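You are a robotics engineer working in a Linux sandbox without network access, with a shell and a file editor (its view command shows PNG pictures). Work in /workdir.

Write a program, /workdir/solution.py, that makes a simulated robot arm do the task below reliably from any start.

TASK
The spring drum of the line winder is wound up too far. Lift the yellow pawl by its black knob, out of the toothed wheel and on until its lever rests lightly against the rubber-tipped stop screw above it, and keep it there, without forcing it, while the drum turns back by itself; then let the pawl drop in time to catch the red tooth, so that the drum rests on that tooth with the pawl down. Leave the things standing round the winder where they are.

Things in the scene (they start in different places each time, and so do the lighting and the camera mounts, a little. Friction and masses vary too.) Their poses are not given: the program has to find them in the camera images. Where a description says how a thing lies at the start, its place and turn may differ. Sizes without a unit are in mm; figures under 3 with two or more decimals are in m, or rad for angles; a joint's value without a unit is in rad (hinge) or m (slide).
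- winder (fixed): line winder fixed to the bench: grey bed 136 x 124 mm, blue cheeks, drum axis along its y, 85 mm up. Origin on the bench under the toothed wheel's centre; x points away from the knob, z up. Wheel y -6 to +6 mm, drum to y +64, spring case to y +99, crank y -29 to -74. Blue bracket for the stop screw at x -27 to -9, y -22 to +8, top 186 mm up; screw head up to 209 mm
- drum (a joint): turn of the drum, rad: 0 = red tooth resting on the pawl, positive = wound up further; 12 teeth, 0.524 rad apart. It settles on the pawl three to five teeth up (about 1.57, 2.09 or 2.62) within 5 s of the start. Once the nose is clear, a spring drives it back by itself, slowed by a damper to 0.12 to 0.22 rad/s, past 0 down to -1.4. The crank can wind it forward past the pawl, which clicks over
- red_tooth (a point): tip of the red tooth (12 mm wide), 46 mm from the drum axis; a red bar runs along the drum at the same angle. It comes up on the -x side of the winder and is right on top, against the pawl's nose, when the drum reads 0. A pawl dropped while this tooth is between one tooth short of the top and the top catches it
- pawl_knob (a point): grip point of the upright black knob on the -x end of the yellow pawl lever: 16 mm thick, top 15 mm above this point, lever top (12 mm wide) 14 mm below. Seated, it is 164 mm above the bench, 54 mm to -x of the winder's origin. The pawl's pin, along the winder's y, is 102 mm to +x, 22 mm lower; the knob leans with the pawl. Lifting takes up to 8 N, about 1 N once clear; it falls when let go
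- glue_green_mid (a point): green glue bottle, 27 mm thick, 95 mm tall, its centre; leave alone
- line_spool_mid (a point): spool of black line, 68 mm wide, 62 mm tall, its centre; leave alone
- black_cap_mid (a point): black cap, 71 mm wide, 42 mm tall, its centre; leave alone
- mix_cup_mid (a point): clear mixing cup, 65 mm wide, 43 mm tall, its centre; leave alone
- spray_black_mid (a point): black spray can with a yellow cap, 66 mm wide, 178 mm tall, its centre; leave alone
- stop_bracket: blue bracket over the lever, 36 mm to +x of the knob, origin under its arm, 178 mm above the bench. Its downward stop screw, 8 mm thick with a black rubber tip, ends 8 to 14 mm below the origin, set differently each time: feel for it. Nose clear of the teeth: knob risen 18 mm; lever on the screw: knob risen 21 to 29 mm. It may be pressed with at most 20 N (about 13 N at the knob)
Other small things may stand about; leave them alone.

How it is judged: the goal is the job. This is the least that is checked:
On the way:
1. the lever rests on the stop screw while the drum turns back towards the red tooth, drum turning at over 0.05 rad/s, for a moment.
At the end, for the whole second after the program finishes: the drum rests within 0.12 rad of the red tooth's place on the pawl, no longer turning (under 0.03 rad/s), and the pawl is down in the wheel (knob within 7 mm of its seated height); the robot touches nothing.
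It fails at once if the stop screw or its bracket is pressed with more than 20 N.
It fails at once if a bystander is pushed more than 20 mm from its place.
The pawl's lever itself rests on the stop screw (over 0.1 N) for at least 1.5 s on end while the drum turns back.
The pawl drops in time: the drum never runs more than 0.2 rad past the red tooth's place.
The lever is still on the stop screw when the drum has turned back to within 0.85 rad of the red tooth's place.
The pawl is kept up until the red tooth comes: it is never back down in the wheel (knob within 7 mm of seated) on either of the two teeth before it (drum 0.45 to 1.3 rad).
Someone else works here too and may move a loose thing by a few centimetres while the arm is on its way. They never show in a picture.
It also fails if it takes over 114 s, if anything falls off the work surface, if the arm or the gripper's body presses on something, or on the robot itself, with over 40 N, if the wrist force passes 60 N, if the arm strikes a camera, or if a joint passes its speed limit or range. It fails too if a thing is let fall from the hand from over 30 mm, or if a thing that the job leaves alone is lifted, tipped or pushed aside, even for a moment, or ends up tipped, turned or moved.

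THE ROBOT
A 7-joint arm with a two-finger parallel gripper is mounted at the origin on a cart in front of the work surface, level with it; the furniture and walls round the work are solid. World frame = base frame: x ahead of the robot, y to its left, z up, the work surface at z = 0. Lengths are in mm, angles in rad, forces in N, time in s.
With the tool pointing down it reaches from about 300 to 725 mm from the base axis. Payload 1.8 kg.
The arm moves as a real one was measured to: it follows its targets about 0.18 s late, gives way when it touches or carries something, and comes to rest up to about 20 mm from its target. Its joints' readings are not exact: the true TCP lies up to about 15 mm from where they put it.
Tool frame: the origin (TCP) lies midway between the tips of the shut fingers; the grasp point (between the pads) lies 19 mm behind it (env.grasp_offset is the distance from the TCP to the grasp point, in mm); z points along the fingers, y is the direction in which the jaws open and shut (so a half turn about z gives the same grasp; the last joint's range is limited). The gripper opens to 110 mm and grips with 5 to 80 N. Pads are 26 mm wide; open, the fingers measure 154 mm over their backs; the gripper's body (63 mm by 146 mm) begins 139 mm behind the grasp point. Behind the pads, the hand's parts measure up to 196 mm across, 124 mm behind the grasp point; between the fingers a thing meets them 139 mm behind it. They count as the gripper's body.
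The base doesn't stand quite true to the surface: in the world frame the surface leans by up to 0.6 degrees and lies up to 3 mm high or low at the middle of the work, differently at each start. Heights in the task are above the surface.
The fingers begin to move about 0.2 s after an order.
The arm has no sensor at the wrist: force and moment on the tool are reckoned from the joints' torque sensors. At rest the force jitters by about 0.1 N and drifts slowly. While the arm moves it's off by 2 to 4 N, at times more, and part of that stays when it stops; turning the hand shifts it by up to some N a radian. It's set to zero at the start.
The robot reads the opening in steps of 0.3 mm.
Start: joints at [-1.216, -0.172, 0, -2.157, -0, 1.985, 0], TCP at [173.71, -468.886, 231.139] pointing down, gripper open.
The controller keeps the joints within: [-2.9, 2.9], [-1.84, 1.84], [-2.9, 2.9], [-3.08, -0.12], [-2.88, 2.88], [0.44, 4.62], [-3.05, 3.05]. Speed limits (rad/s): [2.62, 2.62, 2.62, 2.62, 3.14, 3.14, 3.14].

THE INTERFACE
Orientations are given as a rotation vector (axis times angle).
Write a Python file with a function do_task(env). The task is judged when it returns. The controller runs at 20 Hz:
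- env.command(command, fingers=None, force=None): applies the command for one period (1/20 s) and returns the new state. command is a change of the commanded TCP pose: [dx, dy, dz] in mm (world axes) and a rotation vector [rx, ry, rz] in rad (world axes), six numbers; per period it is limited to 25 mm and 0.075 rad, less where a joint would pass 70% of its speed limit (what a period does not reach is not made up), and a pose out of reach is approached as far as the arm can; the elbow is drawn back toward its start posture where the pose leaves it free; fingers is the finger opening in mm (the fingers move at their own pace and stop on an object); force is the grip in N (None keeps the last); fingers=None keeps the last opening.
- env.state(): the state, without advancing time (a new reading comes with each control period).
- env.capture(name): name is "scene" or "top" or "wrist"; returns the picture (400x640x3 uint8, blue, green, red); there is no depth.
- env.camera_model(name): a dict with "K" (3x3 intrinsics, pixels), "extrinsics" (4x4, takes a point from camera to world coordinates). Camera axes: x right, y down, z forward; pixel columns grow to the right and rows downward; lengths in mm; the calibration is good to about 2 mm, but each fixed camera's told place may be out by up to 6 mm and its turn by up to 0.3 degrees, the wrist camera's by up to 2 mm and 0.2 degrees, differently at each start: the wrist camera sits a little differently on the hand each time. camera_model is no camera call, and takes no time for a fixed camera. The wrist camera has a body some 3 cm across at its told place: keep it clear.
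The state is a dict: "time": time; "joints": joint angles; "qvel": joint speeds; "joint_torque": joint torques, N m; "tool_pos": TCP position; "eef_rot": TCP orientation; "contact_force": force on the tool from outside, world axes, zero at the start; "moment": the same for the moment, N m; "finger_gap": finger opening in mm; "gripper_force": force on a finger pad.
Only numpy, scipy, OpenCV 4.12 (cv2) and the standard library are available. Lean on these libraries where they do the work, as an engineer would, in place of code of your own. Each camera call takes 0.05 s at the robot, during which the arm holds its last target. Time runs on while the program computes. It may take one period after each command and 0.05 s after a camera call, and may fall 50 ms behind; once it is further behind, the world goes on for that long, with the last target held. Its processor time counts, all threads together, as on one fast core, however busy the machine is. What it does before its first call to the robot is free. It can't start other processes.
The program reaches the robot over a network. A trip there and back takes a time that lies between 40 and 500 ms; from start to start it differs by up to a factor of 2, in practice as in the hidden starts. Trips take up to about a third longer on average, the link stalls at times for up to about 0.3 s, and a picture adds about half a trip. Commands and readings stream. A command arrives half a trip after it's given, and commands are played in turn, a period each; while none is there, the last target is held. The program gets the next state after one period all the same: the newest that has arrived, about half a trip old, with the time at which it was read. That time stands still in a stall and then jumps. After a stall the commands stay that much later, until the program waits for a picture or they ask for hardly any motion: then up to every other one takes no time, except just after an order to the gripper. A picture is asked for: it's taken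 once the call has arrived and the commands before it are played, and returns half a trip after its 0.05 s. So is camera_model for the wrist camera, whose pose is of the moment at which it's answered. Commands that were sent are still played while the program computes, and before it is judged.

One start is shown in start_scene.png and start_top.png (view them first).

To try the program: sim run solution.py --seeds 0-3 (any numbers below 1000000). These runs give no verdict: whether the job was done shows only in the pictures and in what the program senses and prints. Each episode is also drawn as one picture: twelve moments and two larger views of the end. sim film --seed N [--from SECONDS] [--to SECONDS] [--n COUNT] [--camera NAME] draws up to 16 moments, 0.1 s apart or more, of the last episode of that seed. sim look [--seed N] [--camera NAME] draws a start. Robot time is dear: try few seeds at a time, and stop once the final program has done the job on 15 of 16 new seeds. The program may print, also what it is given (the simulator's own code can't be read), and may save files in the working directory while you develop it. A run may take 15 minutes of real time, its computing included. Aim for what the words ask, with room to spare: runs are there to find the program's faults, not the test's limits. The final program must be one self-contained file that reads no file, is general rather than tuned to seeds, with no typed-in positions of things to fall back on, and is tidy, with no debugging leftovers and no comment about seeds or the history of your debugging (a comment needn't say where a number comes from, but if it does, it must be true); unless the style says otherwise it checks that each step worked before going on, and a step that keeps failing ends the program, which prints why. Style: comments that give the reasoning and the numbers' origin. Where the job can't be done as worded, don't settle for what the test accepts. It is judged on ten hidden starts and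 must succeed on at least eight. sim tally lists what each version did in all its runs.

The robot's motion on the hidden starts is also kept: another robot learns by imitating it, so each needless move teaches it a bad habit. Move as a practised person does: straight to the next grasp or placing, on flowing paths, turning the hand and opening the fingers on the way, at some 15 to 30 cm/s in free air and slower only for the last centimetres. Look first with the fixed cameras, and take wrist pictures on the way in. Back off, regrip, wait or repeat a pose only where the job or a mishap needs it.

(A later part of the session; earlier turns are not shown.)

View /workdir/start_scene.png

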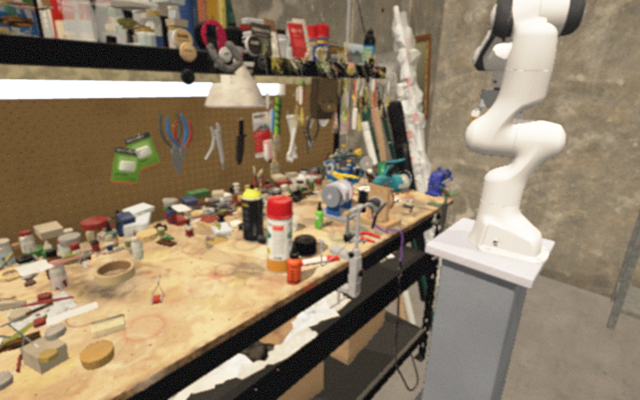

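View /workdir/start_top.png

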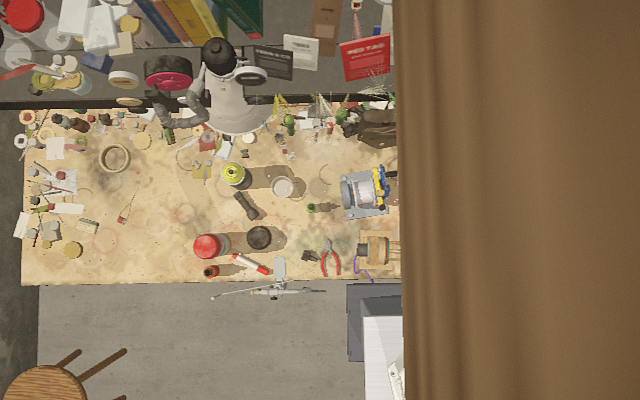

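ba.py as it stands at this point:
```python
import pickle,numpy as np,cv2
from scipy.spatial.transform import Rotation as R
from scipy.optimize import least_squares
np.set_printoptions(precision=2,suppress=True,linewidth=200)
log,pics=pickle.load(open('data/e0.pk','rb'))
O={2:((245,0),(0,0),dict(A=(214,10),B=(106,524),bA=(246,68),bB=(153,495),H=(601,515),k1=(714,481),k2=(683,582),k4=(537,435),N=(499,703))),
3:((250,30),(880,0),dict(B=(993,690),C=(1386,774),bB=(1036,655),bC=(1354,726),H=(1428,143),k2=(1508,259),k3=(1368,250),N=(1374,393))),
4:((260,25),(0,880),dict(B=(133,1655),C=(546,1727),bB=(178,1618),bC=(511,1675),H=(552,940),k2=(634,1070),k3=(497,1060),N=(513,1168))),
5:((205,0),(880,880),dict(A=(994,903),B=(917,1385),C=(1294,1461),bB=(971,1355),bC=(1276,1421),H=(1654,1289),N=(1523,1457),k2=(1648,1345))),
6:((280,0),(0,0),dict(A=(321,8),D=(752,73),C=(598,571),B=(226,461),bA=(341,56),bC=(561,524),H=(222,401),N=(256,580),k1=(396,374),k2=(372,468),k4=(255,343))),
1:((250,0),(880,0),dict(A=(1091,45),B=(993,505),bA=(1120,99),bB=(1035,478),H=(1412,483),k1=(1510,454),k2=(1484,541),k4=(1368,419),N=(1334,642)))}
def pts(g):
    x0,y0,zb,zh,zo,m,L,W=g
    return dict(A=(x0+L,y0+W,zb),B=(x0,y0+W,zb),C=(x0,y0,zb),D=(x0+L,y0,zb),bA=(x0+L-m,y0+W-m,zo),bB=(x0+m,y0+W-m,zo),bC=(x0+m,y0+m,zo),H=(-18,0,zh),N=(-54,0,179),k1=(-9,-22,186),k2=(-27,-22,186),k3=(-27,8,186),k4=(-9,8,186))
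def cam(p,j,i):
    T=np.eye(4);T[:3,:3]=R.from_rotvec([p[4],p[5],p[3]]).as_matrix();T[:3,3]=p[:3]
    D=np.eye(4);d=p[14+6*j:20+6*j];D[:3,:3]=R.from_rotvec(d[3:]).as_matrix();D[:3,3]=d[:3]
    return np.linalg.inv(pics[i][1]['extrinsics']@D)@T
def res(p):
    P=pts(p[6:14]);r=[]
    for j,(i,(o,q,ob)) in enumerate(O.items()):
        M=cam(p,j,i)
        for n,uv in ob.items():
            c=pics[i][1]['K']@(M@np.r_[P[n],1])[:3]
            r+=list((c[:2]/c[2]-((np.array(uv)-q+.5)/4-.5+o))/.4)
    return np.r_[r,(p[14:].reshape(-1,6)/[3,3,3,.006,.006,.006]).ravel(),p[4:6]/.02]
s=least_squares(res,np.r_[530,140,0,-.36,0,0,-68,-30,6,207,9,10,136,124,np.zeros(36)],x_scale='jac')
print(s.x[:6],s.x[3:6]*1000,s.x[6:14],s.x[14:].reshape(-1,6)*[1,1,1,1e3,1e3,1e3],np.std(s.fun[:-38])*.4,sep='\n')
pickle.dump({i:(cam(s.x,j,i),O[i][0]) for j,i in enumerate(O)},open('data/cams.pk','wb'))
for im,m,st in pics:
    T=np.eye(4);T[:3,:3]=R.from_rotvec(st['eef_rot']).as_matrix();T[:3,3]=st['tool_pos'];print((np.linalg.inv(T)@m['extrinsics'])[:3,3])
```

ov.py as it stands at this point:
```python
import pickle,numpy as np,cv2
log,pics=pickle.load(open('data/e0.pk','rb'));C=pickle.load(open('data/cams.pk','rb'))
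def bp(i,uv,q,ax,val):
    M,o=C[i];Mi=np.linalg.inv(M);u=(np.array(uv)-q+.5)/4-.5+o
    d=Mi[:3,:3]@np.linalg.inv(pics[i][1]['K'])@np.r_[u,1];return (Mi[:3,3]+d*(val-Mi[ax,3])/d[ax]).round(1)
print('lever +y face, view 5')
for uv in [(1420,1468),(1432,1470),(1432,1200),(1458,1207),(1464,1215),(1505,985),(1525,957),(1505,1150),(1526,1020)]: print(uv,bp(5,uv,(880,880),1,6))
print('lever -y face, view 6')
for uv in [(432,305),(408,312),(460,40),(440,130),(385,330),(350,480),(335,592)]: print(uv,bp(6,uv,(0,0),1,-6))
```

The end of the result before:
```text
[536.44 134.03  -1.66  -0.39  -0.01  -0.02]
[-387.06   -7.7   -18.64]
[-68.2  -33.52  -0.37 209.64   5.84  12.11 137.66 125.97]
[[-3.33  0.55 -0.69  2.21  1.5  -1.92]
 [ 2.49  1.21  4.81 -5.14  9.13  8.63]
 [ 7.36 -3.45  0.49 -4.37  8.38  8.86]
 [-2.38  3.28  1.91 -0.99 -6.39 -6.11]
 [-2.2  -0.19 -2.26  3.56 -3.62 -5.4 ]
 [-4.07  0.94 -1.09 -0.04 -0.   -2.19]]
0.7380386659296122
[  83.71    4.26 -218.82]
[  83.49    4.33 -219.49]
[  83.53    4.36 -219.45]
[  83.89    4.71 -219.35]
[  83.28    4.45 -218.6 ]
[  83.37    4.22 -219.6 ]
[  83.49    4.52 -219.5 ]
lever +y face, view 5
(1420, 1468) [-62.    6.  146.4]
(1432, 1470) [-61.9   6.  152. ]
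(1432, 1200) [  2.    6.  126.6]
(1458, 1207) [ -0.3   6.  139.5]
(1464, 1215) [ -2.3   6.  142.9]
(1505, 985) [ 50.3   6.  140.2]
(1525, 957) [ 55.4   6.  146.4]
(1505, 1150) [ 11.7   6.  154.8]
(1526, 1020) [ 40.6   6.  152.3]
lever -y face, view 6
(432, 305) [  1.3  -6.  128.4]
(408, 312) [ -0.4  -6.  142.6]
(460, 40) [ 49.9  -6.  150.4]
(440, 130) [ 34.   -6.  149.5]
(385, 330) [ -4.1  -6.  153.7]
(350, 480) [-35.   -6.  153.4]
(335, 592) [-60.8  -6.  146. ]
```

```bash
cd /workdir; python3 - <<'E'
s=open('ba.py').read()
s=s.replace("def res(p):\n","def res(p):\n    k,f=p[-2:];p=p[:-2]\n").replace("c=pics[i][1]['K']@(M@np.r_[P[n],1])[:3]","c=(M@np.r_[P[n],1])[:3];c/=c[2];c[:2]*=(1+f)*(1+k*(c[0]**2+c[1]**2));c=pics[i][1]['K']@c").replace("np.zeros(36)","np.zeros(38)").replace("s.x[14:].reshape","s.x[-2:]*100,s.x[14:-2].reshape").replace("p[4:6]/.02]","p[4:6]/.02]").split("for im,m,st")[0]
s+="""
k=0
for i,(o,q,ob) in O.items():
    print(i,{n:tuple((s.fun[k+2*j:k+2*j+2]*.4).round(1).tolist()) for j,n in enumerate(ob)});k+=2*len(ob)
"""
open('ba2.py','w').write(s)
E
python3 ba2.py
```

```text
[536.21 134.29  -5.49  -0.39  -0.01  -0.02]
[-387.64   -5.82  -16.79]
[-67.98 -33.34   0.67 209.41   6.86  11.91 135.67 124.93]
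[3.32 1.17]
[[-3.38 -0.4  -0.77  2.36  2.03 -2.97]
 [ 2.43  2.33  4.43 -5.69  9.41  9.63]
 [ 7.29 -1.65 -0.74 -4.86  9.19 10.34]
 [-4.06  2.96  0.72  0.34 -6.24 -7.43]
 [-0.52 -0.58 -3.67  4.99 -3.41 -4.2 ]
 [-3.97 -0.03 -1.5   0.2   0.24 -3.19]]
0.7271185739984058
2 {'A': (-0.3, 0.1), 'B': (-0.0, -0.2), 'bA': (-0.0, 0.1), 'bB': (0.0, 0.0), 'H': (-1.3, 0.5), 'k1': (0.9, -0.5), 'k2': (-0.3, 1.3), 'k4': (0.4, -0.6), 'N': (0.6, -0.8)}
3 {'B': (-0.4, 0.1), 'C': (0.1, 0.0), 'bB': (0.2, 0.3), 'bC': (0.8, -0.7), 'H': (0.4, -1.0), 'k2': (0.1, 4.1), 'k3': (-1.3, -0.4), 'N': (0.3, -2.3)}
4 {'B': (-0.1, -0.2), 'C': (-0.2, 0.1), 'bB': (0.3, 0.1), 'bC': (0.1, 0.1), 'H': (-0.0, -0.3), 'k2': (0.2, 1.3), 'k3': (-0.5, 0.1), 'N': (0.3, -1.2)}
5 {'A': (-0.3, -0.4), 'B': (0.4, 0.4), 'C': (-0.2, -0.0), 'bB': (-0.1, 0.1), 'bC': (0.1, -0.1), 'H': (-0.7, -0.3), 'N': (0.5, -1.2), 'k2': (0.3, 1.7)}
6 {'A': (0.1, -0.0), 'D': (-0.1, -0.4), 'C': (-0.7, -0.1), 'B': (0.4, 1.0), 'bA': (-0.1, -0.2), 'bC': (0.5, -0.1), 'H': (0.6, 0.2), 'N': (-0.4, -1.2), 'k1': (0.3, 0.4), 'k2': (0.4, 1.5), 'k4': (-0.9, -1.0)}
1 {'A': (-0.2, 0.6), 'B': (-0.0, -0.5), 'bA': (-0.1, -0.1), 'bB': (0.1, -0.1), 'H': (-0.7, 0.1), 'k1': (0.9, 0.1), 'k2': (0.2, 0.9), 'k4': (-0.7, -0.8), 'N': (0.6, -0.3)}
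```

```bash
cd /workdir; cat > geo.py <<'E'
import pickle,numpy as np,cv2
from scipy.spatial.transform import Rotation as R
from scipy.optimize import least_squares
from scipy.ndimage import map_coordinates
np.set_printoptions(precision=2,suppress=True,linewidth=200)
A=np.linspace(0,2*np.pi,32,endpoint=False);Cs,Sn=np.cos(A),np.sin(A)
def box(x,y,z): return np.array([(a,b,c) for a in x for b in y for c in z],float)
def post(x,rings): return np.vstack([np.c_[x+r*Cs,r*Sn,0*A+z] for r,z in rings])
def roll(r,ys): return np.vstack([np.c_[r*Cs,0*A+y,85+r*Sn] for y in ys])
G0=dict(bx0=-68,bx1=68,by0=-32,by1=92,bz=4,hr=9,hz=208,ht=6,kr=8,kc=2,kz0=150,kt=179,lw=6,lr=9,lt=151,ax0=-27,ax1=-9,ay0=-22,ay1=8,cr=36,cy0=81,cy1=99,dr=30,fr=43,kx=-54)
def parts(g):
    hub=np.c_[48+g['lr']*Cs,142+g['lr']*Sn]
    prof=np.vstack([hub,[(-62,144),(-62,150),(0,g['lt'])]])
    return [('head',post(-18,[(g['hr'],g['hz']),(g['hr'],g['hz']-g['ht'])]),(-1,.3,.7)),
     ('nut',post(-18,[(8,186),(8,191)]),None),
     ('knob',post(g['kx'],[(g['kr']-g['kc'],g['kt']),(g['kr'],g['kt']-g['kc']),(g['kr'],g['kz0']+g['kc']),(g['kr']-g['kc'],g['kz0'])]),(-.33,-.33,-.33)),
     ('arm',box((g['ax0'],g['ax1']),(g['ay0'],g['ay1']),(178,186)),(1,0,-1)),
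     ('lever',np.vstack([np.c_[prof[:,0],0*prof[:,0]+y,prof[:,1]] for y in(-g['lw'],g['lw'])]),(-1,.5,.5)),
     ('cheek',box((-27,58),(-40,-12),(70,150)),None),
     ('case',roll(g['cr'],(g['cy0'],g['cy1'])),(1,0,-1)),
     ('drum',roll(g['fr'],(-6,64)),None),
     ('bed',box((g['bx0'],g['bx1']),(g['by0'],g['by1']),(0,g['bz'])),(1,0,-1))]
def proj(K,M,P):
    c=(P@M[:3,:3].T+M[:3,3])@K.T;return c[:,:2]/c[:,2:]
def edges(im,K,M,g,reach,side=False):
    out=[];cover=np.zeros(im.shape[:2],np.uint8);imf=im.astype(np.float32)
    for pi,(n,V,w) in enumerate(parts(g)):
        uv=proj(K,M,V);h=cv2.convexHull(uv.astype(np.float32),returnPoints=False).ravel()
        if w is not None:
            nx=np.roll(h,-1);L=np.linalg.norm(uv[nx]-uv[h],axis=1);cum=np.r_[0,np.cumsum(L)]
            s=np.arange(1,cum[-1],2.5);k=np.searchsorted(cum,s)-1;t=(s-cum[k])/L[k]
            a,b=h[k],nx[k];p=proj(K,M,V[a]+t[:,None]*(V[b]-V[a]));d=(uv[b]-uv[a])/L[k,None];nr=np.c_[d[:,1],-d[:,0]]
            off=np.arange(-reach-1,reach+1.01,.5);q=p[:,None]+off[:,None]*nr[:,None]
            f=map_coordinates(imf@np.float32(w),[q[...,1],q[...,0]],order=1,cval=np.nan)
            dr=f[:,:-4]-f[:,4:];ok=~np.isnan(dr).any(1);dr=np.nan_to_num(dr);j=dr.argmax(1);ok&=(j>0)&(j<dr.shape[1]-1)&(dr.max(1)>10)
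            ok&=map_coordinates(cover,[p[:,1],p[:,0]],order=0)==0
            wt=np.clip(dr-.6*dr.max(1,keepdims=True),0,None)*(abs(np.arange(dr.shape[1])-j[:,None])<=4)
            e=(wt@off[2:-2])/(wt.sum(1)+1e-9)
            out.append((pi,a[ok],b[ok],t[ok],nr[ok],(p+e[:,None]*nr)[ok]))
        poly=np.round(uv[h]).astype(np.int32);cv2.fillConvexPoly(cover,poly,1);cv2.polylines(cover,[poly],True,1,5)
    return out
def resid(K,M,P,E):
    return [((proj(K,M,P[pi][1][a]+t[:,None]*(P[pi][1][b]-P[pi][1][a]))-q)*nr).sum(1) for pi,a,b,t,nr,q in E]
def T6(d):
    D=np.eye(4);D[:3,:3]=R.from_rotvec(d[3:]).as_matrix();D[:3,3]=d[:3];return D
def draw(im,K,M,g,o,E):
    z=cv2.resize(im[o[1]:o[1]+220,o[0]:o[0]+220],None,fx=4,fy=4,interpolation=cv2.INTER_CUBIC);z=(255*(z/255)**.7).astype('uint8')
    for n,V,w in parts(g):
        if n=='cheek':continue
        uv=(proj(K,M,V)-o+.5)*4-.5;cv2.polylines(z,[cv2.convexHull(uv.round().astype(np.int32))],True,(0,255,0),1)
    for e in E:
        for q in e[-1]: cv2.circle(z,tuple(((q-o+.5)*4-.5).round().astype(int).tolist()),2,(0,0,255),-1)
    return z
if __name__=='__main__':
    log,pics=pickle.load(open('data/e0.pk','rb'));C=pickle.load(open('data/cams.pk','rb'));K=pics[0][1]['K']
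    g=dict(G0);Ms={i:C[i][0] for i in C};free=[k for k in g if k not in('dr','fr')]
    tight=dict(kt=.05,kx=.05,kr=.3,lw=.3,ax0=.3,ax1=.3,ay0=.3,ay1=.3,cy1=.3)
    for reach in (6,4,3,2.5):
        E={i:edges(pics[i][0],K,Ms[i],g,reach) for i in C}
        def f(p):
            gg=dict(g,**dict(zip(free,p)));P=parts(gg);d=p[len(free):].reshape(-1,6)
            return np.concatenate([r for j,i in enumerate(C) for r in resid(K,Ms[i]@T6(d[j]),P,E[i])]+[[(gg[k]-G0[k])/tight.get(k,4)*.4 for k in free],[(gg['bx1']-gg['bx0']-136)*3,(gg['by1']-gg['by0']-124)*3]])
        s=least_squares(f,np.r_[[g[k] for k in free],np.zeros(36)],loss='soft_l1',f_scale=.3,x_scale='jac',max_nfev=30)
        g.update(zip(free,s.x))
        for j,i in enumerate(C): Ms[i]=Ms[i]@T6(s.x[len(free):].reshape(-1,6)[j])
        print(np.median(abs(s.fun)),{k:round(float(v),1) for k,v in g.items()})
    for i in C:
        W=pics[i][1]['extrinsics']@Ms[i];print(i,(W@[-54,0,164,1])[:3],R.from_matrix(W[:3,:3]).as_euler('xyz')*1000)
    L=[draw(pics[i][0],K,Ms[i],g,C[i][1],E[i]) for i in (2,4,5,6)]
    cv2.imwrite('w.png',np.vstack([np.hstack(L[:2]),np.hstack(L[2:])]))
E
python3 geo.py
```

View /workdir/w.png

```text
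0.2494377304362293 {'bx0': -67.7, 'bx1': 68.2, 'by0': -34.2, 'by1': 90.0, 'bz': 3.9, 'hr': 7.4, 'hz': 209.4, 'ht': 6.3, 'kr': 7.8, 'kc': 1.4, 'kz0': 149.6, 'kt': 179.0, 'lw': 5.2, 'lr': 8.1, 'lt': 146.3, 'ax0': -26.3, 'ax1': -9.3, 'ay0': -20.8, 'ay1': 7.2, 'cr': 39.2, 'cy0': 74.8, 'cy1': 95.1, 'dr': 30.0, 'fr': 43.0, 'kx': -54.0}
0.237863783029718 {'bx0': -67.7, 'bx1': 68.2, 'by0': -34.4, 'by1': 89.6, 'bz': 4.5, 'hr': 7.5, 'hz': 209.6, 'ht': 6.0, 'kr': 7.8, 'kc': 1.2, 'kz0': 150.0, 'kt': 179.0, 'lw': 5.0, 'lr': 8.1, 'lt': 151.0, 'ax0': -26.2, 'ax1': -9.3, 'ay0': -20.9, 'ay1': 6.9, 'cr': 39.3, 'cy0': 74.4, 'cy1': 94.9, 'dr': 30.0, 'fr': 43.0, 'kx': -54.0}
0.20584705058433528 {'bx0': -67.7, 'bx1': 68.2, 'by0': -33.7, 'by1': 90.2, 'bz': 4.3, 'hr': 7.4, 'hz': 208.9, 'ht': 6.3, 'kr': 7.8, 'kc': 1.9, 'kz0': 148.8, 'kt': 179.0, 'lw': 5.3, 'lr': 8.2, 'lt': 145.6, 'ax0': -26.1, 'ax1': -9.2, 'ay0': -20.8, 'ay1': 7.2, 'cr': 39.3, 'cy0': 74.7, 'cy1': 95.2, 'dr': 30.0, 'fr': 43.0, 'kx': -54.0}
0.19804991328925814 {'bx0': -67.6, 'bx1': 68.2, 'by0': -34.0, 'by1': 89.8, 'bz': 4.7, 'hr': 7.5, 'hz': 209.3, 'ht': 6.3, 'kr': 7.8, 'kc': 1.4, 'kz0': 149.7, 'kt': 179.0, 'lw': 5.0, 'lr': 8.2, 'lt': 151.0, 'ax0': -26.1, 'ax1': -9.3, 'ay0': -20.9, 'ay1': 7.1, 'cr': 39.3, 'cy0': 74.3, 'cy1': 95.0, 'dr': 30.0, 'fr': 43.0, 'kx': -54.0}
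2 [483.82 154.68 170.01] [  -0.45  -13.89 -390.46]
3 [481.69 163.92 171.01] [   7.49  -16.67 -375.34]
4 [477.63 169.4  164.99] [   2.66  -10.06 -367.19]
5 [487.08 156.69 171.82] [  -4.23  -22.84 -389.42]
6 [481.02 152.23 164.51] [  -5.58  -11.92 -394.49]
1 [484.53 153.37 170.96] [  -1.64  -14.89 -392.78]
```

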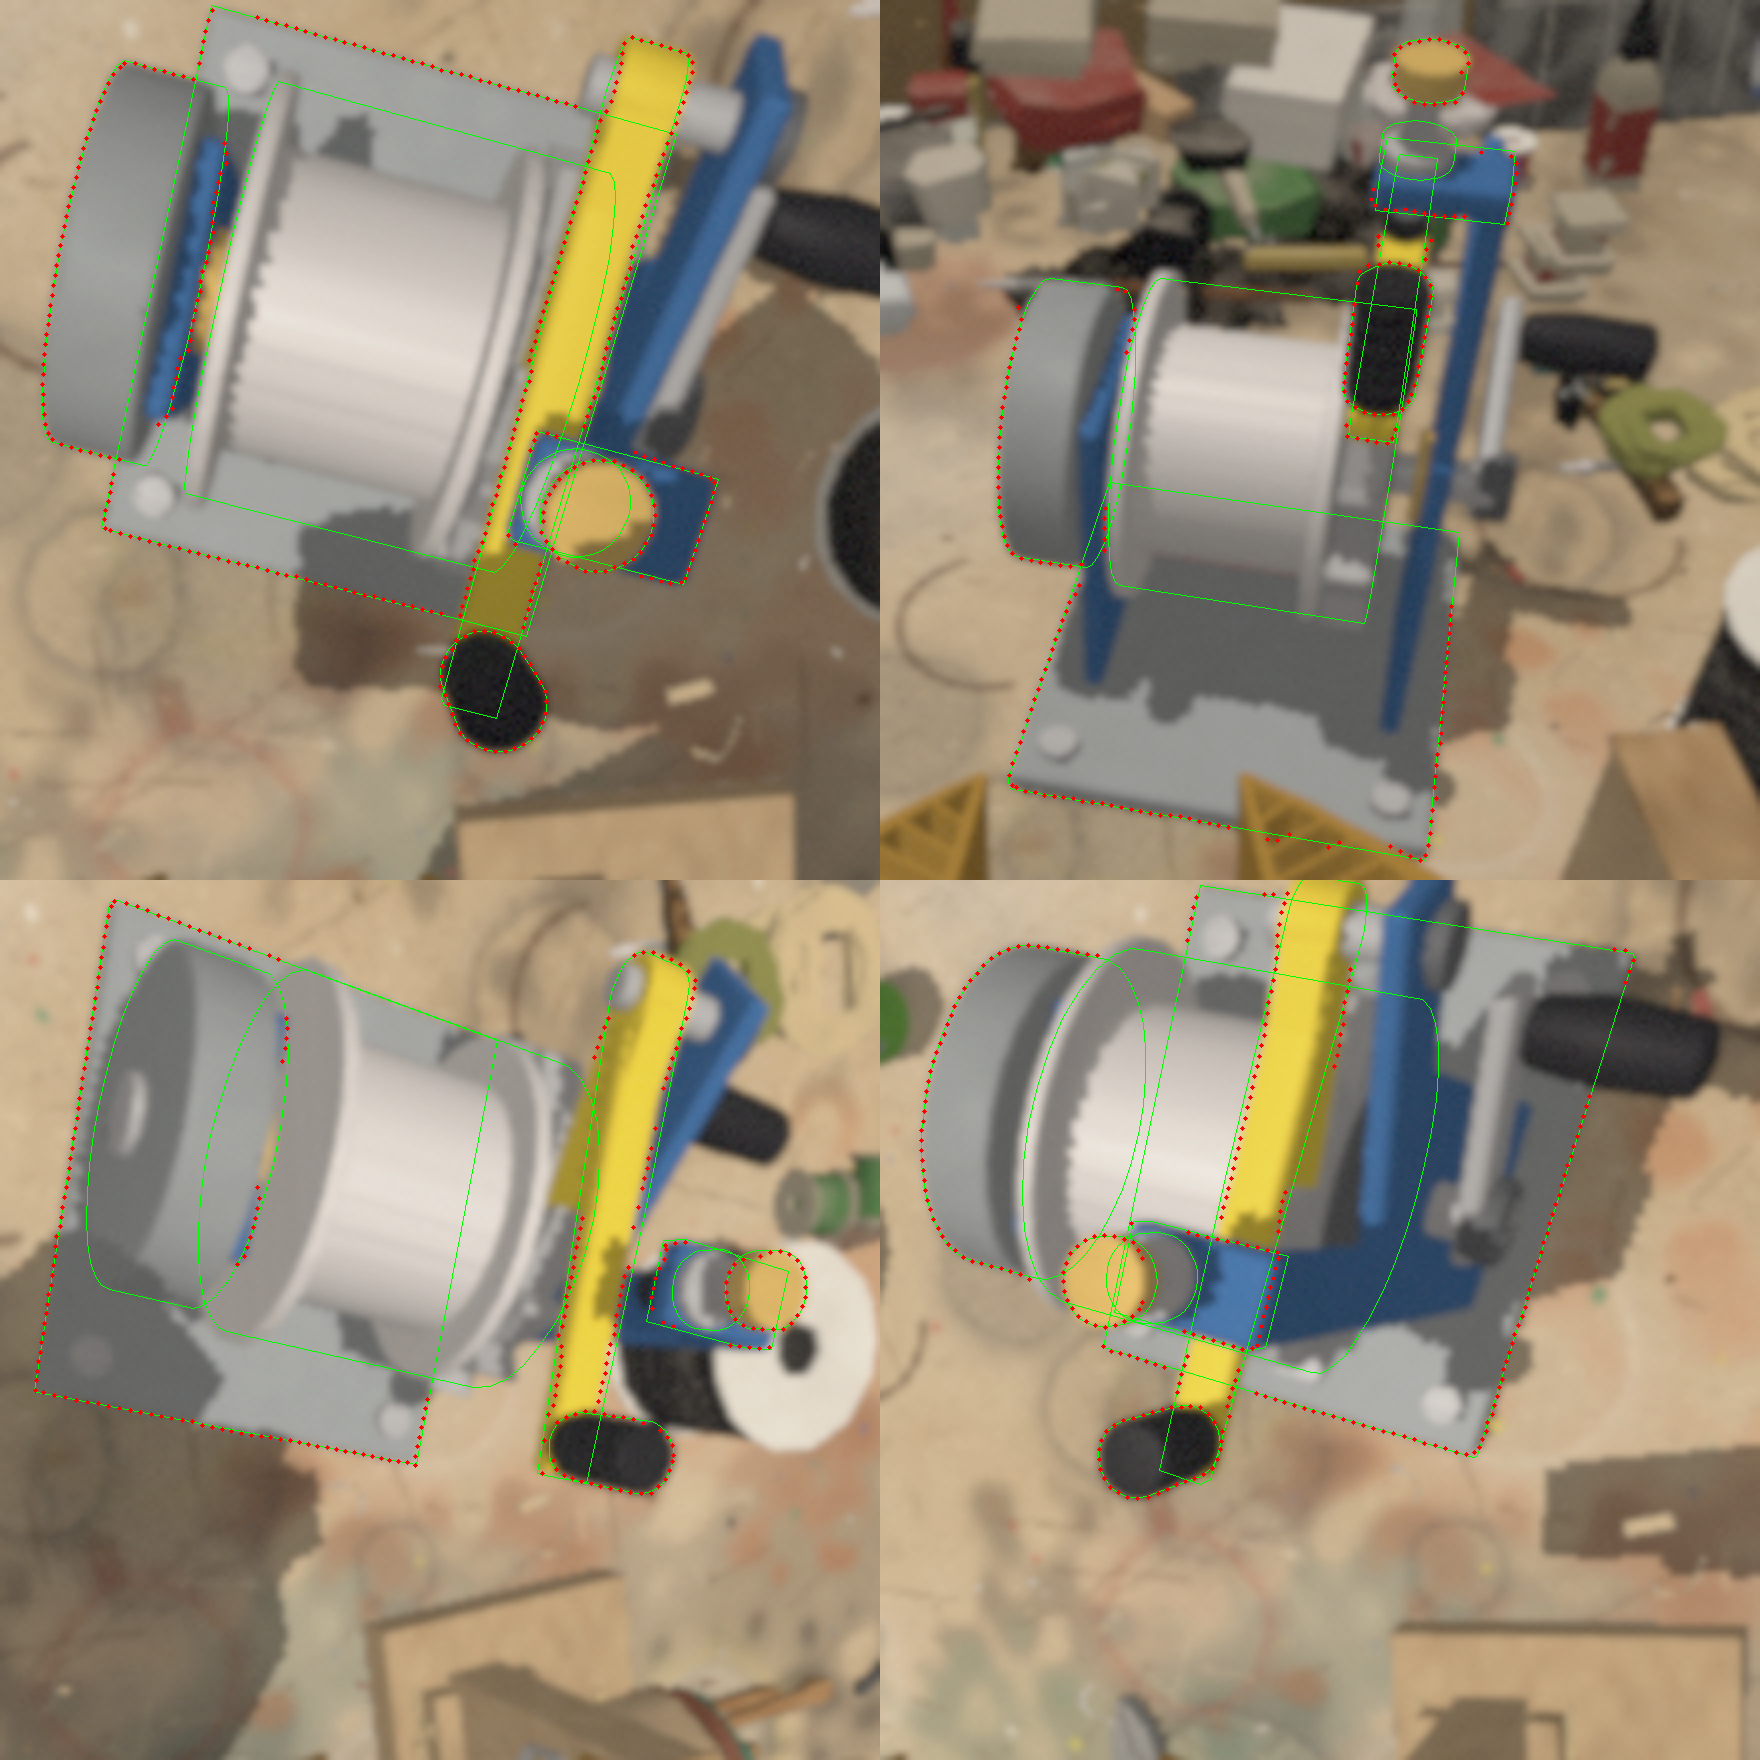

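```bash
cd /workdir; python3 -c "import matplotlib" ; cat > probe.py <<'E'
import numpy as np, cv2, pickle
from scipy.spatial.transform import Rotation as R
K=np.array([483.5,155.5,170.]); YAW=-0.39
def do_task(env):
    np.set_printoptions(precision=1,suppress=True,linewidth=200)
    s=env.state(); P=[s['tool_pos'].copy(),R.from_rotvec(s['eef_rot'])]; log=[]; pics=[]
    Rz=R.from_euler('z',YAW)
    def step(q,rr,f=None,F=None):
        s=env.command(np.r_[q-P[0],(rr*P[1].inv()).as_rotvec()],fingers=f,force=F);P[:]=q,rr
        log.append((q,rr.as_rotvec(),s)); return s
    def pr(s): print('%.2f'%s['time'],Rz.inv().apply(P[0]-K),Rz.inv().apply(s['tool_pos']-K),(Rz.inv()*R.from_rotvec(s['eef_rot'])*R.from_euler('x',np.pi)).as_rotvec()*1000,Rz.inv().apply(s['contact_force']),'%.1f %.1f'%(s['finger_gap'],s['gripper_force']))
    def go(p,r,T,wait=14,f=None,v=0):
        p0,r0=P; d=(r*r0.inv()).as_rotvec(); n=int(T*20)
        for i in range(1,n+1+wait):
            u=min(i/n,1);u=u**3*(10-15*u+6*u*u)
            s=step(p0+(p-p0)*u,R.from_rotvec(d*u)*r0,f)
            if v and i%2==0: pr(s)
        pr(s);return s
    def pic():
        im=env.capture('wrist'); s=env.state(); pics.append((im,s)); print('pic',s['time'])
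    ori=Rz*R.from_euler('x',np.pi)
    go(np.array([300,-200,300.]),R.from_euler('z',-.6)*R.from_euler('x',np.pi),1.4,0,36)
    go(K+[0,0,100],ori,2,0); 
    s=go(K+[0,0,30],ori,1); pic()
    g=K+[0,0,-11]; off=P[0]-s['tool_pos']
    s=go(g+off,ori,1,v=1); pic()
    for i in range(24):
        s=step(*P,0,25)
        if i%2: pr(s)
    pic(); print('lift'); p0=P[0].copy(); f0=s['contact_force']
    for i in range(1,130):
        h=i*.4; a=min(h,28); dx=102-np.sqrt(104.35**2-(22+a)**2)
        s=step(p0+Rz.apply([dx,0,h]),ori)
        if i%2: pr(s)
        if s['contact_force'][2]-f0[2]<-8 and s['tool_pos'][2]-g[2]>17: break
    for k in range(22):
        for i in range(6): s=step(*P)
        pr(s); pic()
    for i in range(14): s=step(*P,36); pr(s)
    pic()
    pickle.dump((log,pics),open('data/e1.pk','wb'))
E
sim run probe.py --seeds 0
```

```text
seed 0: ran (33.07 s)
  peaks (forces smoothed over 0.04 s; joint_speed as a share of its limit): {'wrist_N': 8.78, 'joint_speed': 0.28}
  printed:
    1.30 [ -34.6 -398.6  130. ] [ -24.4 -445.2  124.6] [ -11.9    2.5 -320.8] [-4.5 -1.9  1. ] 35.9 0.0
    3.29 [  0.   0. 100.] [-12.5 -33.1 101.9] [-6.9 -4.  -1.1] [-6.2 -4.   0.1] 35.9 0.0
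    4.99 [ 0.  0. 30.] [-3.3 -1.2 31.8] [-3.2 19.4 16.8] [-6.6 -4.3 -0.5] 35.9 0.0
    pic 5.375
    5.48 [ 0.   0.  29.6] [-3.1 -1.1 32.7] [-2.8 17.5 16.7] [-6.6 -4.5 -0.8] 35.9 0.0
    5.58 [ 0.2  0.1 27.5] [-3.1 -1.1 32.7] [-2.8 17.5 16.8] [-6.6 -4.6 -1. ] 35.9 0.0
    5.67 [ 0.5  0.2 23. ] [-3.2 -1.  32.7] [-2.9 17.5 16.9] [-6.5 -4.6 -0.9] 35.9 0.0
    5.78 [ 1.   0.4 16.4] [-3.1 -1.1 32.8] [-2.9 17.3 16.8] [-6.6 -4.6 -0.9] 35.9 0.0
    5.88 [1.6 0.6 8.6] [-3.  -1.3 32.7] [-3.1 16.9 16.7] [-6.5 -4.4 -0.7] 35.9 0.0
    5.98 [2.2 0.8 0.8] [-2.7 -1.3 31.3] [-2.8 15.6 16.5] [-6.8 -4.3  0.2] 35.9 0.0
    6.08 [ 2.7  1.  -5.8] [-2.2 -1.2 28. ] [-2.2 14.1 16.2] [-6.9 -3.6  0.1] 35.9 0.0
    6.17 [  3.1   1.1 -10.3] [-1.5 -1.  22. ] [-1.7 13.1 16.1] [-6.4 -3.2  0.3] 35.9 0.0
    6.28 [  3.2   1.2 -12.4] [-0.9 -0.9 14. ] [-1.8 13.2 16. ] [-5.8 -3.3 -0.4] 35.9 0.0
    6.38 [  3.3   1.2 -12.8] [-0.4 -0.7  4.7] [-2.3 14.4 16. ] [-5.5 -3.   0.4] 35.9 0.0
    6.48 [  3.3   1.2 -12.8] [-0.1 -0.6 -2.8] [-3.1 16.2 16. ] [-6.  -3.2  0.7] 35.9 0.0
    6.58 [  3.3   1.2 -12.8] [ 0.1 -0.5 -8.2] [-3.9 18.1 16. ] [-6.3 -3.1  0.4] 35.9 0.0
    6.68 [  3.3   1.2 -12.8] [  0.2  -0.5 -10.9] [-4.5 19.5 16. ] [-6.5 -2.9  0.4] 35.9 0.0
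    6.78 [  3.3   1.2 -12.8] [  0.2  -0.4 -11.4] [-4.6 19.7 16.1] [-6.8 -2.9  0.7] 35.9 0.0
    6.88 [  3.3   1.2 -12.8] [  0.3  -0.3 -11.4] [-4.4 19.4 16.1] [-6.8 -2.7  0.6] 35.9 0.0
    6.98 [  3.3   1.2 -12.8] [  0.3  -0.1 -11.3] [-4.4 19.2 16.2] [-6.9 -2.8  0.5] 35.9 0.0
    7.08 [  3.3   1.2 -12.8] [  0.3  -0.1 -11.3] [-4.4 19.  16.2] [-6.9 -2.9  0.4] 35.9 0.0
    7.08 [  3.3   1.2 -12.8] [  0.3  -0.1 -11.3] [-4.4 19.  16.2] [-6.9 -2.9  0.4] 35.9 0.0
    pic 7.475
    7.57 [  3.3   1.2 -12.8] [  0.3  -0.1 -11.1] [-4.4 18.6 16.2] [-6.6 -2.8  0.3] 35.9 0.0
    7.67 [  3.3   1.2 -12.8] [  0.3  -0.1 -11.1] [-4.4 18.7 16.2] [-6.6 -2.7  0. ] 35.9 0.0
    7.77 [  3.3   1.2 -12.8] [  0.3  -0.1 -11.1] [-4.4 18.7 16.2] [-6.5 -2.7  0.1] 35.9 0.0
    7.87 [  3.3   1.2 -12.8] [  0.3  -0.1 -11.1] [-4.4 18.6 16.2] [-6.5 -2.6  0.1] 35.9 0.0
    7.97 [  3.3   1.2 -12.8] [  0.4   0.  -11. ] [-4.  18.2 16.2] [-8.1  5.7 -2.8] 13.5 12.6
    8.07 [  3.3   1.2 -12.8] [  0.3   1.2 -11.1] [-3.9 15.8 16.9] [-6.  -2.2  0.2] 13.0 25.0
    8.17 [  3.3   1.2 -12.8] [  0.4   1.2 -11. ] [-3.6 15.9 16.5] [-6.4 -1.9 -0.3] 13.0 25.0
    8.27 [  3.3   1.2 -12.8] [  0.4   1.2 -11. ] [-3.4 16.1 16.4] [-6.4 -1.9 -0.7] 13.0 25.0
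    8.38 [  3.3   1.2 -12.8] [  0.4   1.2 -11. ] [-3.1 16.3 16.3] [-6.2 -2.1 -1. ] 13.0 25.0
    8.47 [  3.3   1.2 -12.8] [  0.4   1.2 -11. ] [-2.9 16.6 16.2] [-6.2 -2.1 -0.8] 13.0 25.0
    8.57 [  3.3   1.2 -12.8] [  0.4   1.2 -11. ] [-2.6 16.7 16. ] [-6.2 -2.1 -0.8] 13.0 25.0
    8.68 [  3.3   1.2 -12.8] [  0.4   1.2 -11. ] [-2.4 16.9 15.9] [-6.2 -2.2 -0.9] 13.0 25.0
    pic 9.0417
    lift
    9.10 [  3.4   1.2 -12.4] [  0.4   1.2 -11.1] [-2.2 17.2 15.8] [-6.1 -2.1 -0.9] 13.0 25.0
    9.20 [  3.5   1.2 -11.6] [  0.4   1.2 -11. ] [-2.2 17.1 15.8] [-6.1 -2.2 -0.9] 13.0 25.0
    9.30 [  3.7   1.2 -10.8] [  0.4   1.2 -11. ] [-2.2 17.1 15.8] [-6.  -2.2 -0.8] 13.0 25.0
    9.40 [  3.9   1.2 -10. ] [  0.4   1.2 -11.1] [-2.2 17.1 15.8] [-6.  -2.1 -0.9] 13.0 25.0
    9.45 [ 4.1  1.2 -9.2] [  0.4   1.2 -11. ] [-2.2 17.1 15.8] [-6.1 -2.1 -1. ] 13.0 25.0
    9.60 [ 4.3  1.2 -8.4] [  0.4   1.2 -11. ] [-2.  17.2 15.8] [-6.1 -2.1 -1.3] 13.0 25.0
    9.69 [ 4.5  1.2 -7.6] [  0.4   1.2 -11. ] [-2.  17.3 15.9] [-6.1 -2.  -1.5] 13.0 25.0
    9.80 [ 4.7  1.2 -6.8] [  0.4   1.2 -11. ] [-1.8 17.3 15.9] [-6.1 -2.1 -1.6] 13.0 25.0
    9.90 [ 5.   1.2 -6. ] [  0.4   1.2 -11. ] [-1.8 17.4 15.9] [-6.1 -2.1 -1.8] 13.0 25.0
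    9.99 [ 5.2  1.2 -5.2] [  0.4   1.2 -11. ] [-1.7 17.4 15.9] [-6.1 -2.2 -1.8] 13.0 25.0
    10.10 [ 5.4  1.2 -4.4] [  0.4   1.2 -11. ] [-1.6 17.5 16. ] [-6.2 -2.1 -1.9] 13.0 25.0
    10.20 [ 5.7  1.2 -3.6] [  0.4   1.2 -10.9] [-1.4 17.6 16. ] [-6.2 -2.1 -2. ] 13.0 25.0
    10.29 [ 5.9  1.2 -2.8] [  0.4   1.2 -10.9] [-1.3 17.6 16. ] [-6.1 -2.1 -2.2] 13.0 25.0
    10.40 [ 6.2  1.2 -2. ] [  0.4   1.2 -10.9] [-1.3 17.7 16. ] [-6.2 -2.  -2.2] 13.0 25.0
    10.50 [ 6.5  1.2 -1.2] [  0.4   1.2 -10.9] [-1.1 17.7 16. ] [-6.3 -1.8 -2.2] 13.0 25.0
    10.60 [ 6.8  1.2 -0.4] [  0.4   1.2 -10.9] [-1.  17.8 16. ] [-6.3 -1.8 -2.3] 13.0 25.0
    10.70 [7.  1.2 0.4] [  0.5   1.2 -10.9] [-0.9 17.9 16. ] [-6.3 -1.8 -2.5] 13.0 25.0
    10.80 [7.3 1.2 1.2] [  0.5   1.2 -10.9] [-0.7 17.9 15.9] [-6.7 -2.  -2.5] 13.0 25.0
    10.90 [7.6 1.2 2. ] [  0.5   1.2 -10.8] [-0.6 17.9 15.9] [-7.  -2.1 -2.4] 13.0 25.0
    11.00 [7.9 1.2 2.8] [  0.6   1.2 -10.8] [-0.4 17.9 15.8] [-7.3 -2.4 -2.6] 13.0 25.0
    11.09 [8.2 1.2 3.6] [  0.6   1.2 -10.7] [-0.3 17.9 15.8] [-7.8 -2.6 -2.5] 13.0 25.0
    11.20 [8.6 1.2 4.4] [  0.7   1.3 -10.7] [-0.1 17.9 15.7] [-8.2 -3.  -2.6] 13.0 25.0
    11.29 [8.9 1.2 5.2] [  0.7   1.3 -10.6] [ 0.1 17.9 15.7] [-8.8 -3.4 -2.6] 13.0 25.0
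    11.40 [9.2 1.2 6. ] [  0.7   1.3 -10.6] [ 0.2 17.9 15.6] [-9.3 -3.7 -2.3] 13.0 25.0
    11.50 [9.6 1.2 6.8] [  0.8   1.4 -10.5] [ 0.4 18.  15.6] [-9.5 -3.7 -2.7] 13.0 25.0
    11.60 [9.9 1.2 7.6] [  0.8   1.3 -10.3] [ 0.4 18.2 15.4] [-9.5 -3.6 -2.9] 13.0 25.0
    11.70 [10.3  1.2  8.4] [ 0.9  1.3 -9.8] [ 0.3 18.5 15.3] [-9.3 -3.4 -3.4] 13.0 25.0
    11.79 [10.6  1.2  9.2] [ 1.   1.3 -9.4] [ 0.2 18.8 15.1] [-9.  -3.2 -4.2] 13.0 25.0
    11.90 [11.   1.2 10. ] [ 1.2  1.3 -9. ] [ 0.1 19.1 14.9] [-8.7 -3.  -4.8] 13.0 25.0
    12.00 [11.4  1.2 10.8] [ 1.2  1.3 -8.7] [ 0.1 19.3 14.7] [-8.6 -2.9 -5.2] 13.0 25.0
    12.10 [11.8  1.2 11.6] [ 1.4  1.3 -8.3] [-0.  19.6 14.5] [-8.6 -3.  -5.7] 13.0 25.0
    12.20 [12.2  1.2 12.4] [ 1.5  1.2 -7.8] [-0.1 19.9 14.3] [-8.7 -2.7 -6. ] 13.0 25.0
    12.30 [12.6  1.2 13.2] [ 1.7  1.3 -7.2] [-0.2 20.2 14. ] [-9.2 -2.6 -6.1] 13.0 25.0
    12.39 [13.   1.2 14. ] [ 1.8  1.2 -6.6] [-0.3 20.5 13.8] [-9.5 -2.8 -5.9] 13.0 25.0
    12.49 [13.5  1.2 14.8] [ 2.1  1.2 -5.9] [-0.5 20.9 13.4] [-9.1 -2.5 -5.9] 13.0 25.0
    12.59 [13.7  1.2 15.6] [ 2.3  1.2 -5.1] [-0.6 21.3 13.1] [-9.2 -2.3 -6.1] 13.0 25.0
    12.69 [13.7  1.2 16.4] [ 2.6  1.2 -4.3] [-0.8 21.6 12.7] [-9.3 -2.4 -6.2] 13.0 25.0
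    12.79 [13.7  1.2 17.2] [ 2.8  1.1 -3.5] [-0.9 22.  12.3] [-9.1 -2.  -6.2] 13.0 25.0
    12.90 [13.7  1.2 18. ] [ 3.1  1.1 -2.6] [-1.1 22.4 11.9] [-9.  -2.4 -5.8] 13.0 25.0
    13.00 [13.7  1.2 18.8] [ 3.4  1.1 -1.8] [-1.2 22.7 11.5] [-8.7 -2.7 -5.7] 13.0 25.0
    13.10 [13.7  1.2 19.6] [ 3.6  1.1 -1. ] [-1.4 22.9 11.3] [-8.6 -2.6 -5.7] 13.0 25.0
    13.20 [13.7  1.2 20.4] [ 3.9  1.1 -0.3] [-1.6 23.  11.2] [-8.6 -2.9 -5.4] 13.0 25.0
    13.29 [13.7  1.2 21.2] [4.1 1.1 0.3] [-1.9 23.1 11.2] [-8.6 -3.5 -5.6] 13.0 25.0
    13.40 [13.7  1.2 22. ] [4.4 1.  1.1] [-2.2 23.1 11.1] [-9.3 -3.7 -5.5] 13.0 25.0
    13.49 [13.7  1.2 22.8] [4.6 1.  1.7] [-2.4 23.1 11.1] [-9.8 -3.6 -5.4] 13.0 25.0
    13.59 [13.7  1.2 23.6] [4.9 1.  2.4] [-2.6 23.2 11. ] [-9.4 -3.7 -5.4] 13.0 25.0
    13.70 [13.7  1.2 24.4] [5.2 1.  3.2] [-2.9 23.2 11. ] [-9.2 -4.1 -5.6] 13.0 25.0
    13.80 [13.7  1.2 25.2] [5.5 1.  3.9] [-3.1 23.2 10.9] [-8.8 -3.9 -5.5] 13.0 25.0
    13.89 [13.7  1.2 26. ] [5.7 1.  4.5] [-3.3 23.  10.9] [-9.1 -3.5 -5.3] 13.0 25.0
    14.00 [13.7  1.2 26.8] [6.1 1.  5.4] [-3.3 22.7 10.8] [-9.3 -3.6 -5.2] 13.0 25.0
    14.09 [13.7  1.2 27.6] [6.5 1.  6.5] [-3.2 22.  10.8] [-9.6 -4.2 -3.5] 13.0 25.0
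    14.20 [13.7  1.2 28.4] [7.7 0.9 9.2] [-2.5 19.2 10.6] [-9.1 -4.3 -3.4] 13.0 25.0
    14.29 [13.7  1.2 29.2] [ 8.7  0.9 11.4] [-1.3 16.7 10.1] [-9.1 -4.2 -3.4] 13.0 25.0
    14.40 [13.7  1.2 30. ] [ 9.6  0.9 13.1] [-0.3 14.6  9.7] [-8.5 -4.7 -3.4] 13.0 25.0
    14.50 [13.7  1.2 30.8] [10.   0.9 13.9] [-0.1 13.8  9.7] [-8.5 -4.7 -3.5] 13.0 25.0
    14.60 [13.7  1.2 31.6] [10.2  0.9 14.4] [-0.2 13.5  9.7] [-8.4 -4.9 -3.8] 13.0 25.0
    14.70 [13.7  1.2 32.4] [10.5  0.8 14.9] [-0.4 13.2  9.7] [-8.3 -4.9 -4.1] 13.0 25.0
    14.80 [13.7  1.2 33.2] [10.8  0.8 15.5] [-0.5 12.9  9.7] [-8.1 -4.9 -4.3] 13.0 25.0
    14.90 [13.7  1.2 34. ] [11.1  0.8 16.1] [-0.6 12.6  9.6] [-7.6 -4.7 -5.6] 13.0 25.0
    14.99 [13.7  1.2 34.8] [11.2  0.8 16.2] [-0.5 12.5  9.7] [-7.4 -4.5 -5.9] 13.0 25.0
    15.09 [13.7  1.2 35.6] [11.1  0.8 16.1] [-0.6 12.5  9.8] [-7.5 -4.6 -5.9] 13.0 25.0
    15.20 [13.7  1.2 36.4] [11.2  0.8 16.2] [-0.7 12.5  9.8] [-7.4 -4.6 -6.6] 13.0 25.0
    15.30 [13.7  1.2 37.2] [11.2  0.8 16.3] [-0.7 12.5  9.8] [-7.  -4.4 -7.2] 13.0 25.0
    15.39 [13.7  1.2 38. ] [11.2  0.8 16.3] [-0.7 12.5  9.9] [-7.  -4.4 -7.8] 13.0 25.0
    15.50 [13.7  1.2 38.8] [11.2  0.8 16.3] [-0.8 12.5  9.9] [-6.8 -4.3 -8.4] 13.0 25.0
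    15.78 [13.7  1.2 38.8] [11.2  0.8 16.4] [-0.9 12.5 10.1] [ -6.2  -3.8 -10.1] 13.0 25.0
    pic 16.1833
    16.49 [13.7  1.2 38.8] [11.2  0.8 16.5] [-0.9 12.4 10.3] [ -6.3  -3.8 -10.3] 13.0 25.0
    pic 16.9
    17.20 [13.7  1.2 38.8] [11.3  0.8 16.5] [-0.9 12.4 10.3] [ -6.2  -3.8 -10.2] 13.0 25.0
    pic 17.5917
    17.89 [13.7  1.2 38.8] [11.2  0.8 16.5] [-0.9 12.4 10.3] [ -6.4  -3.7 -10.3] 13.0 25.0
    pic 18.2583
    18.57 [13.7  1.2 38.8] [11.2  0.8 16.5] [-0.9 12.4 10.4] [ -6.3  -3.7 -10.3] 13.0 25.0
    pic 18.9167
    19.23 [13.7  1.2 38.8] [11.2  0.8 16.5] [-1.  12.4 10.4] [ -6.2  -3.8 -10.3] 13.0 25.0
    pic 19.5917
    19.90 [13.7  1.2 38.8] [11.3  0.8 16.5] [-0.9 12.4 10.4] [ -6.3  -3.7 -10.4] 13.0 25.0
    pic 20.2667
    20.57 [13.7  1.2 38.8] [11.2  0.8 16.5] [-0.9 12.4 10.5] [ -6.2  -3.7 -10.4] 13.0 25.0
    pic 20.9333
    21.23 [13.7  1.2 38.8] [11.2  0.8 16.5] [-1.  12.4 10.5] [ -6.2  -3.6 -10.4] 13.0 25.0
    pic 21.6
    21.90 [13.7  1.2 38.8] [11.2  0.8 16.5] [-0.9 12.4 10.5] [ -6.2  -3.6 -10.4] 13.0 25.0
    pic 22.2833
    22.58 [13.7  1.2 38.8] [11.2  0.8 16.5] [-1.  12.4 10.5] [ -6.2  -3.5 -10.4] 13.0 25.0
    pic 22.9583
    23.26 [13.7  1.2 38.8] [11.3  0.8 16.5] [-0.9 12.4 10.5] [ -6.2  -3.6 -10.4] 13.0 25.0
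    pic 23.625
    23.93 [13.7  1.2 38.8] [11.2  0.8 16.5] [-0.9 12.4 10.6] [ -6.2  -3.6 -10.5] 13.0 25.0
    pic 24.2917
    24.59 [13.7  1.2 38.8] [11.3  0.8 16.5] [-0.9 12.4 10.6] [ -6.1  -3.6 -10.3] 13.0 25.0
    pic 24.9583
    25.26 [13.7  1.2 38.8] [11.3  0.8 16.5] [-0.9 12.4 10.6] [ -6.3  -3.6 -10.5] 13.0 25.0
    pic 25.6417
    25.93 [13.7  1.2 38.8] [11.3  0.8 16.5] [-0.9 12.4 10.6] [ -6.1  -3.7 -10.4] 13.0 25.0
    pic 26.3083
    26.59 [13.7  1.2 38.8] [11.3  0.8 16.5] [-0.9 12.4 10.6] [ -6.2  -3.8 -10.4] 13.0 25.0
    pic 26.9167
    27.26 [13.7  1.2 38.8] [11.2  0.8 16.5] [-0.9 12.4 10.6] [ -6.2  -3.6 -10.5] 13.0 25.0
    pic 27.65
    27.94 [13.7  1.2 38.8] [11.2  0.8 16.5] [-0.9 12.4 10.6] [ -6.1  -3.7 -10.4] 13.0 25.0
    pic 28.325
    28.42 [13.7  1.2 38.8] [11.3  0.8 16.5] [-0.9 12.4 10.6] [ -6.3  -3.6 -10.3] 13.0 25.0
    pic 29.1
    29.40 [13.7  1.2 38.8] [11.2  0.8 16.5] [-0.9 12.4 10.6] [ -6.1  -3.7 -10.4] 13.0 25.0
    pic 29.775
    30.07 [13.7  1.2 38.8] [11.3  0.8 16.5] [-0.9 12.4 10.6] [ -6.1  -3.6 -10.4] 13.0 25.0
    pic 30.5917
    30.65 [13.7  1.2 38.8] [11.3  0.8 16.5] [-0.9 12.4 10.7] [ -6.1  -3.5 -10.4] 13.0 25.0
    30.69 [13.7  1.2 38.8] [11.2  0.8 16.5] [-0.9 12.4 10.7] [ -6.1  -3.7 -10.4] 13.0 25.0
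    30.74 [13.7  1.2 38.8] [11.2  0.8 16.5] [-0.9 12.4 10.6] [ -6.2  -3.6 -10.4] 13.0 25.0
    30.80 [13.7  1.2 38.8] [11.3  0.8 16.5] [-0.9 12.4 10.6] [ -6.2  -3.6 -10.5] 13.0 25.0
    30.85 [13.7  1.2 38.8] [11.2  0.8 16.5] [-0.9 12.4 10.7] [ -6.1  -3.5 -10.4] 13.0 25.0
    30.90 [13.7  1.2 38.8] [11.2  0.8 16.5] [-0.9 12.4 10.7] [ -6.1  -3.6 -10.4] 13.0 25.0
    30.95 [13.7  1.2 38.8] [11.3  0.8 16.5] [-0.9 12.4 10.6] [ -6.2  -3.6 -10.3] 13.0 25.0
    30.99 [13.7  1.2 38.8] [11.3  0.8 16.5] [-0.9 12.4 10.6] [ -6.1  -3.6 -10.3] 13.0 25.0
    31.05 [13.7  1.2 38.8] [11.6  1.  17.1] [-0.5 11.5 10.8] [-7.3 -4.6 -3.5] 19.9 0.0
    31.10 [13.7  1.2 38.8] [13.2  2.2 19.7] [ 2.2  7.5 11.2] [-7.4 -4.  -1.6] 30.4 0.0
    31.15 [13.7  1.2 38.8] [15.   3.7 23.3] [ 5.4  3.1 11.5] [-5.6 -3.8 -0.8] 33.9 0.0
    31.20 [13.7  1.2 38.8] [16.4  4.8 26.8] [ 8.3 -0.7 11.5] [-5.8 -3.4 -1.4] 35.3 0.0
    31.25 [13.7  1.2 38.8] [17.3  5.5 29.7] [10.5 -3.4 11.5] [-5.1 -3.3 -1.9] 35.9 0.0
    31.29 [13.7  1.2 38.8] [17.7  5.8 31.5] [11.8 -5.  11.5] [-5.1 -3.6 -2.1] 35.9 0.0
    pic 31.6667
seed 0 drawn, picture: /workdir/pics/film_8_0.png
1 run
Traceback (most recent call last):
  File "<string>", line 1, in <module>
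    import matplotlib
ModuleNotFoundError: No module named 'matplotlib'
```

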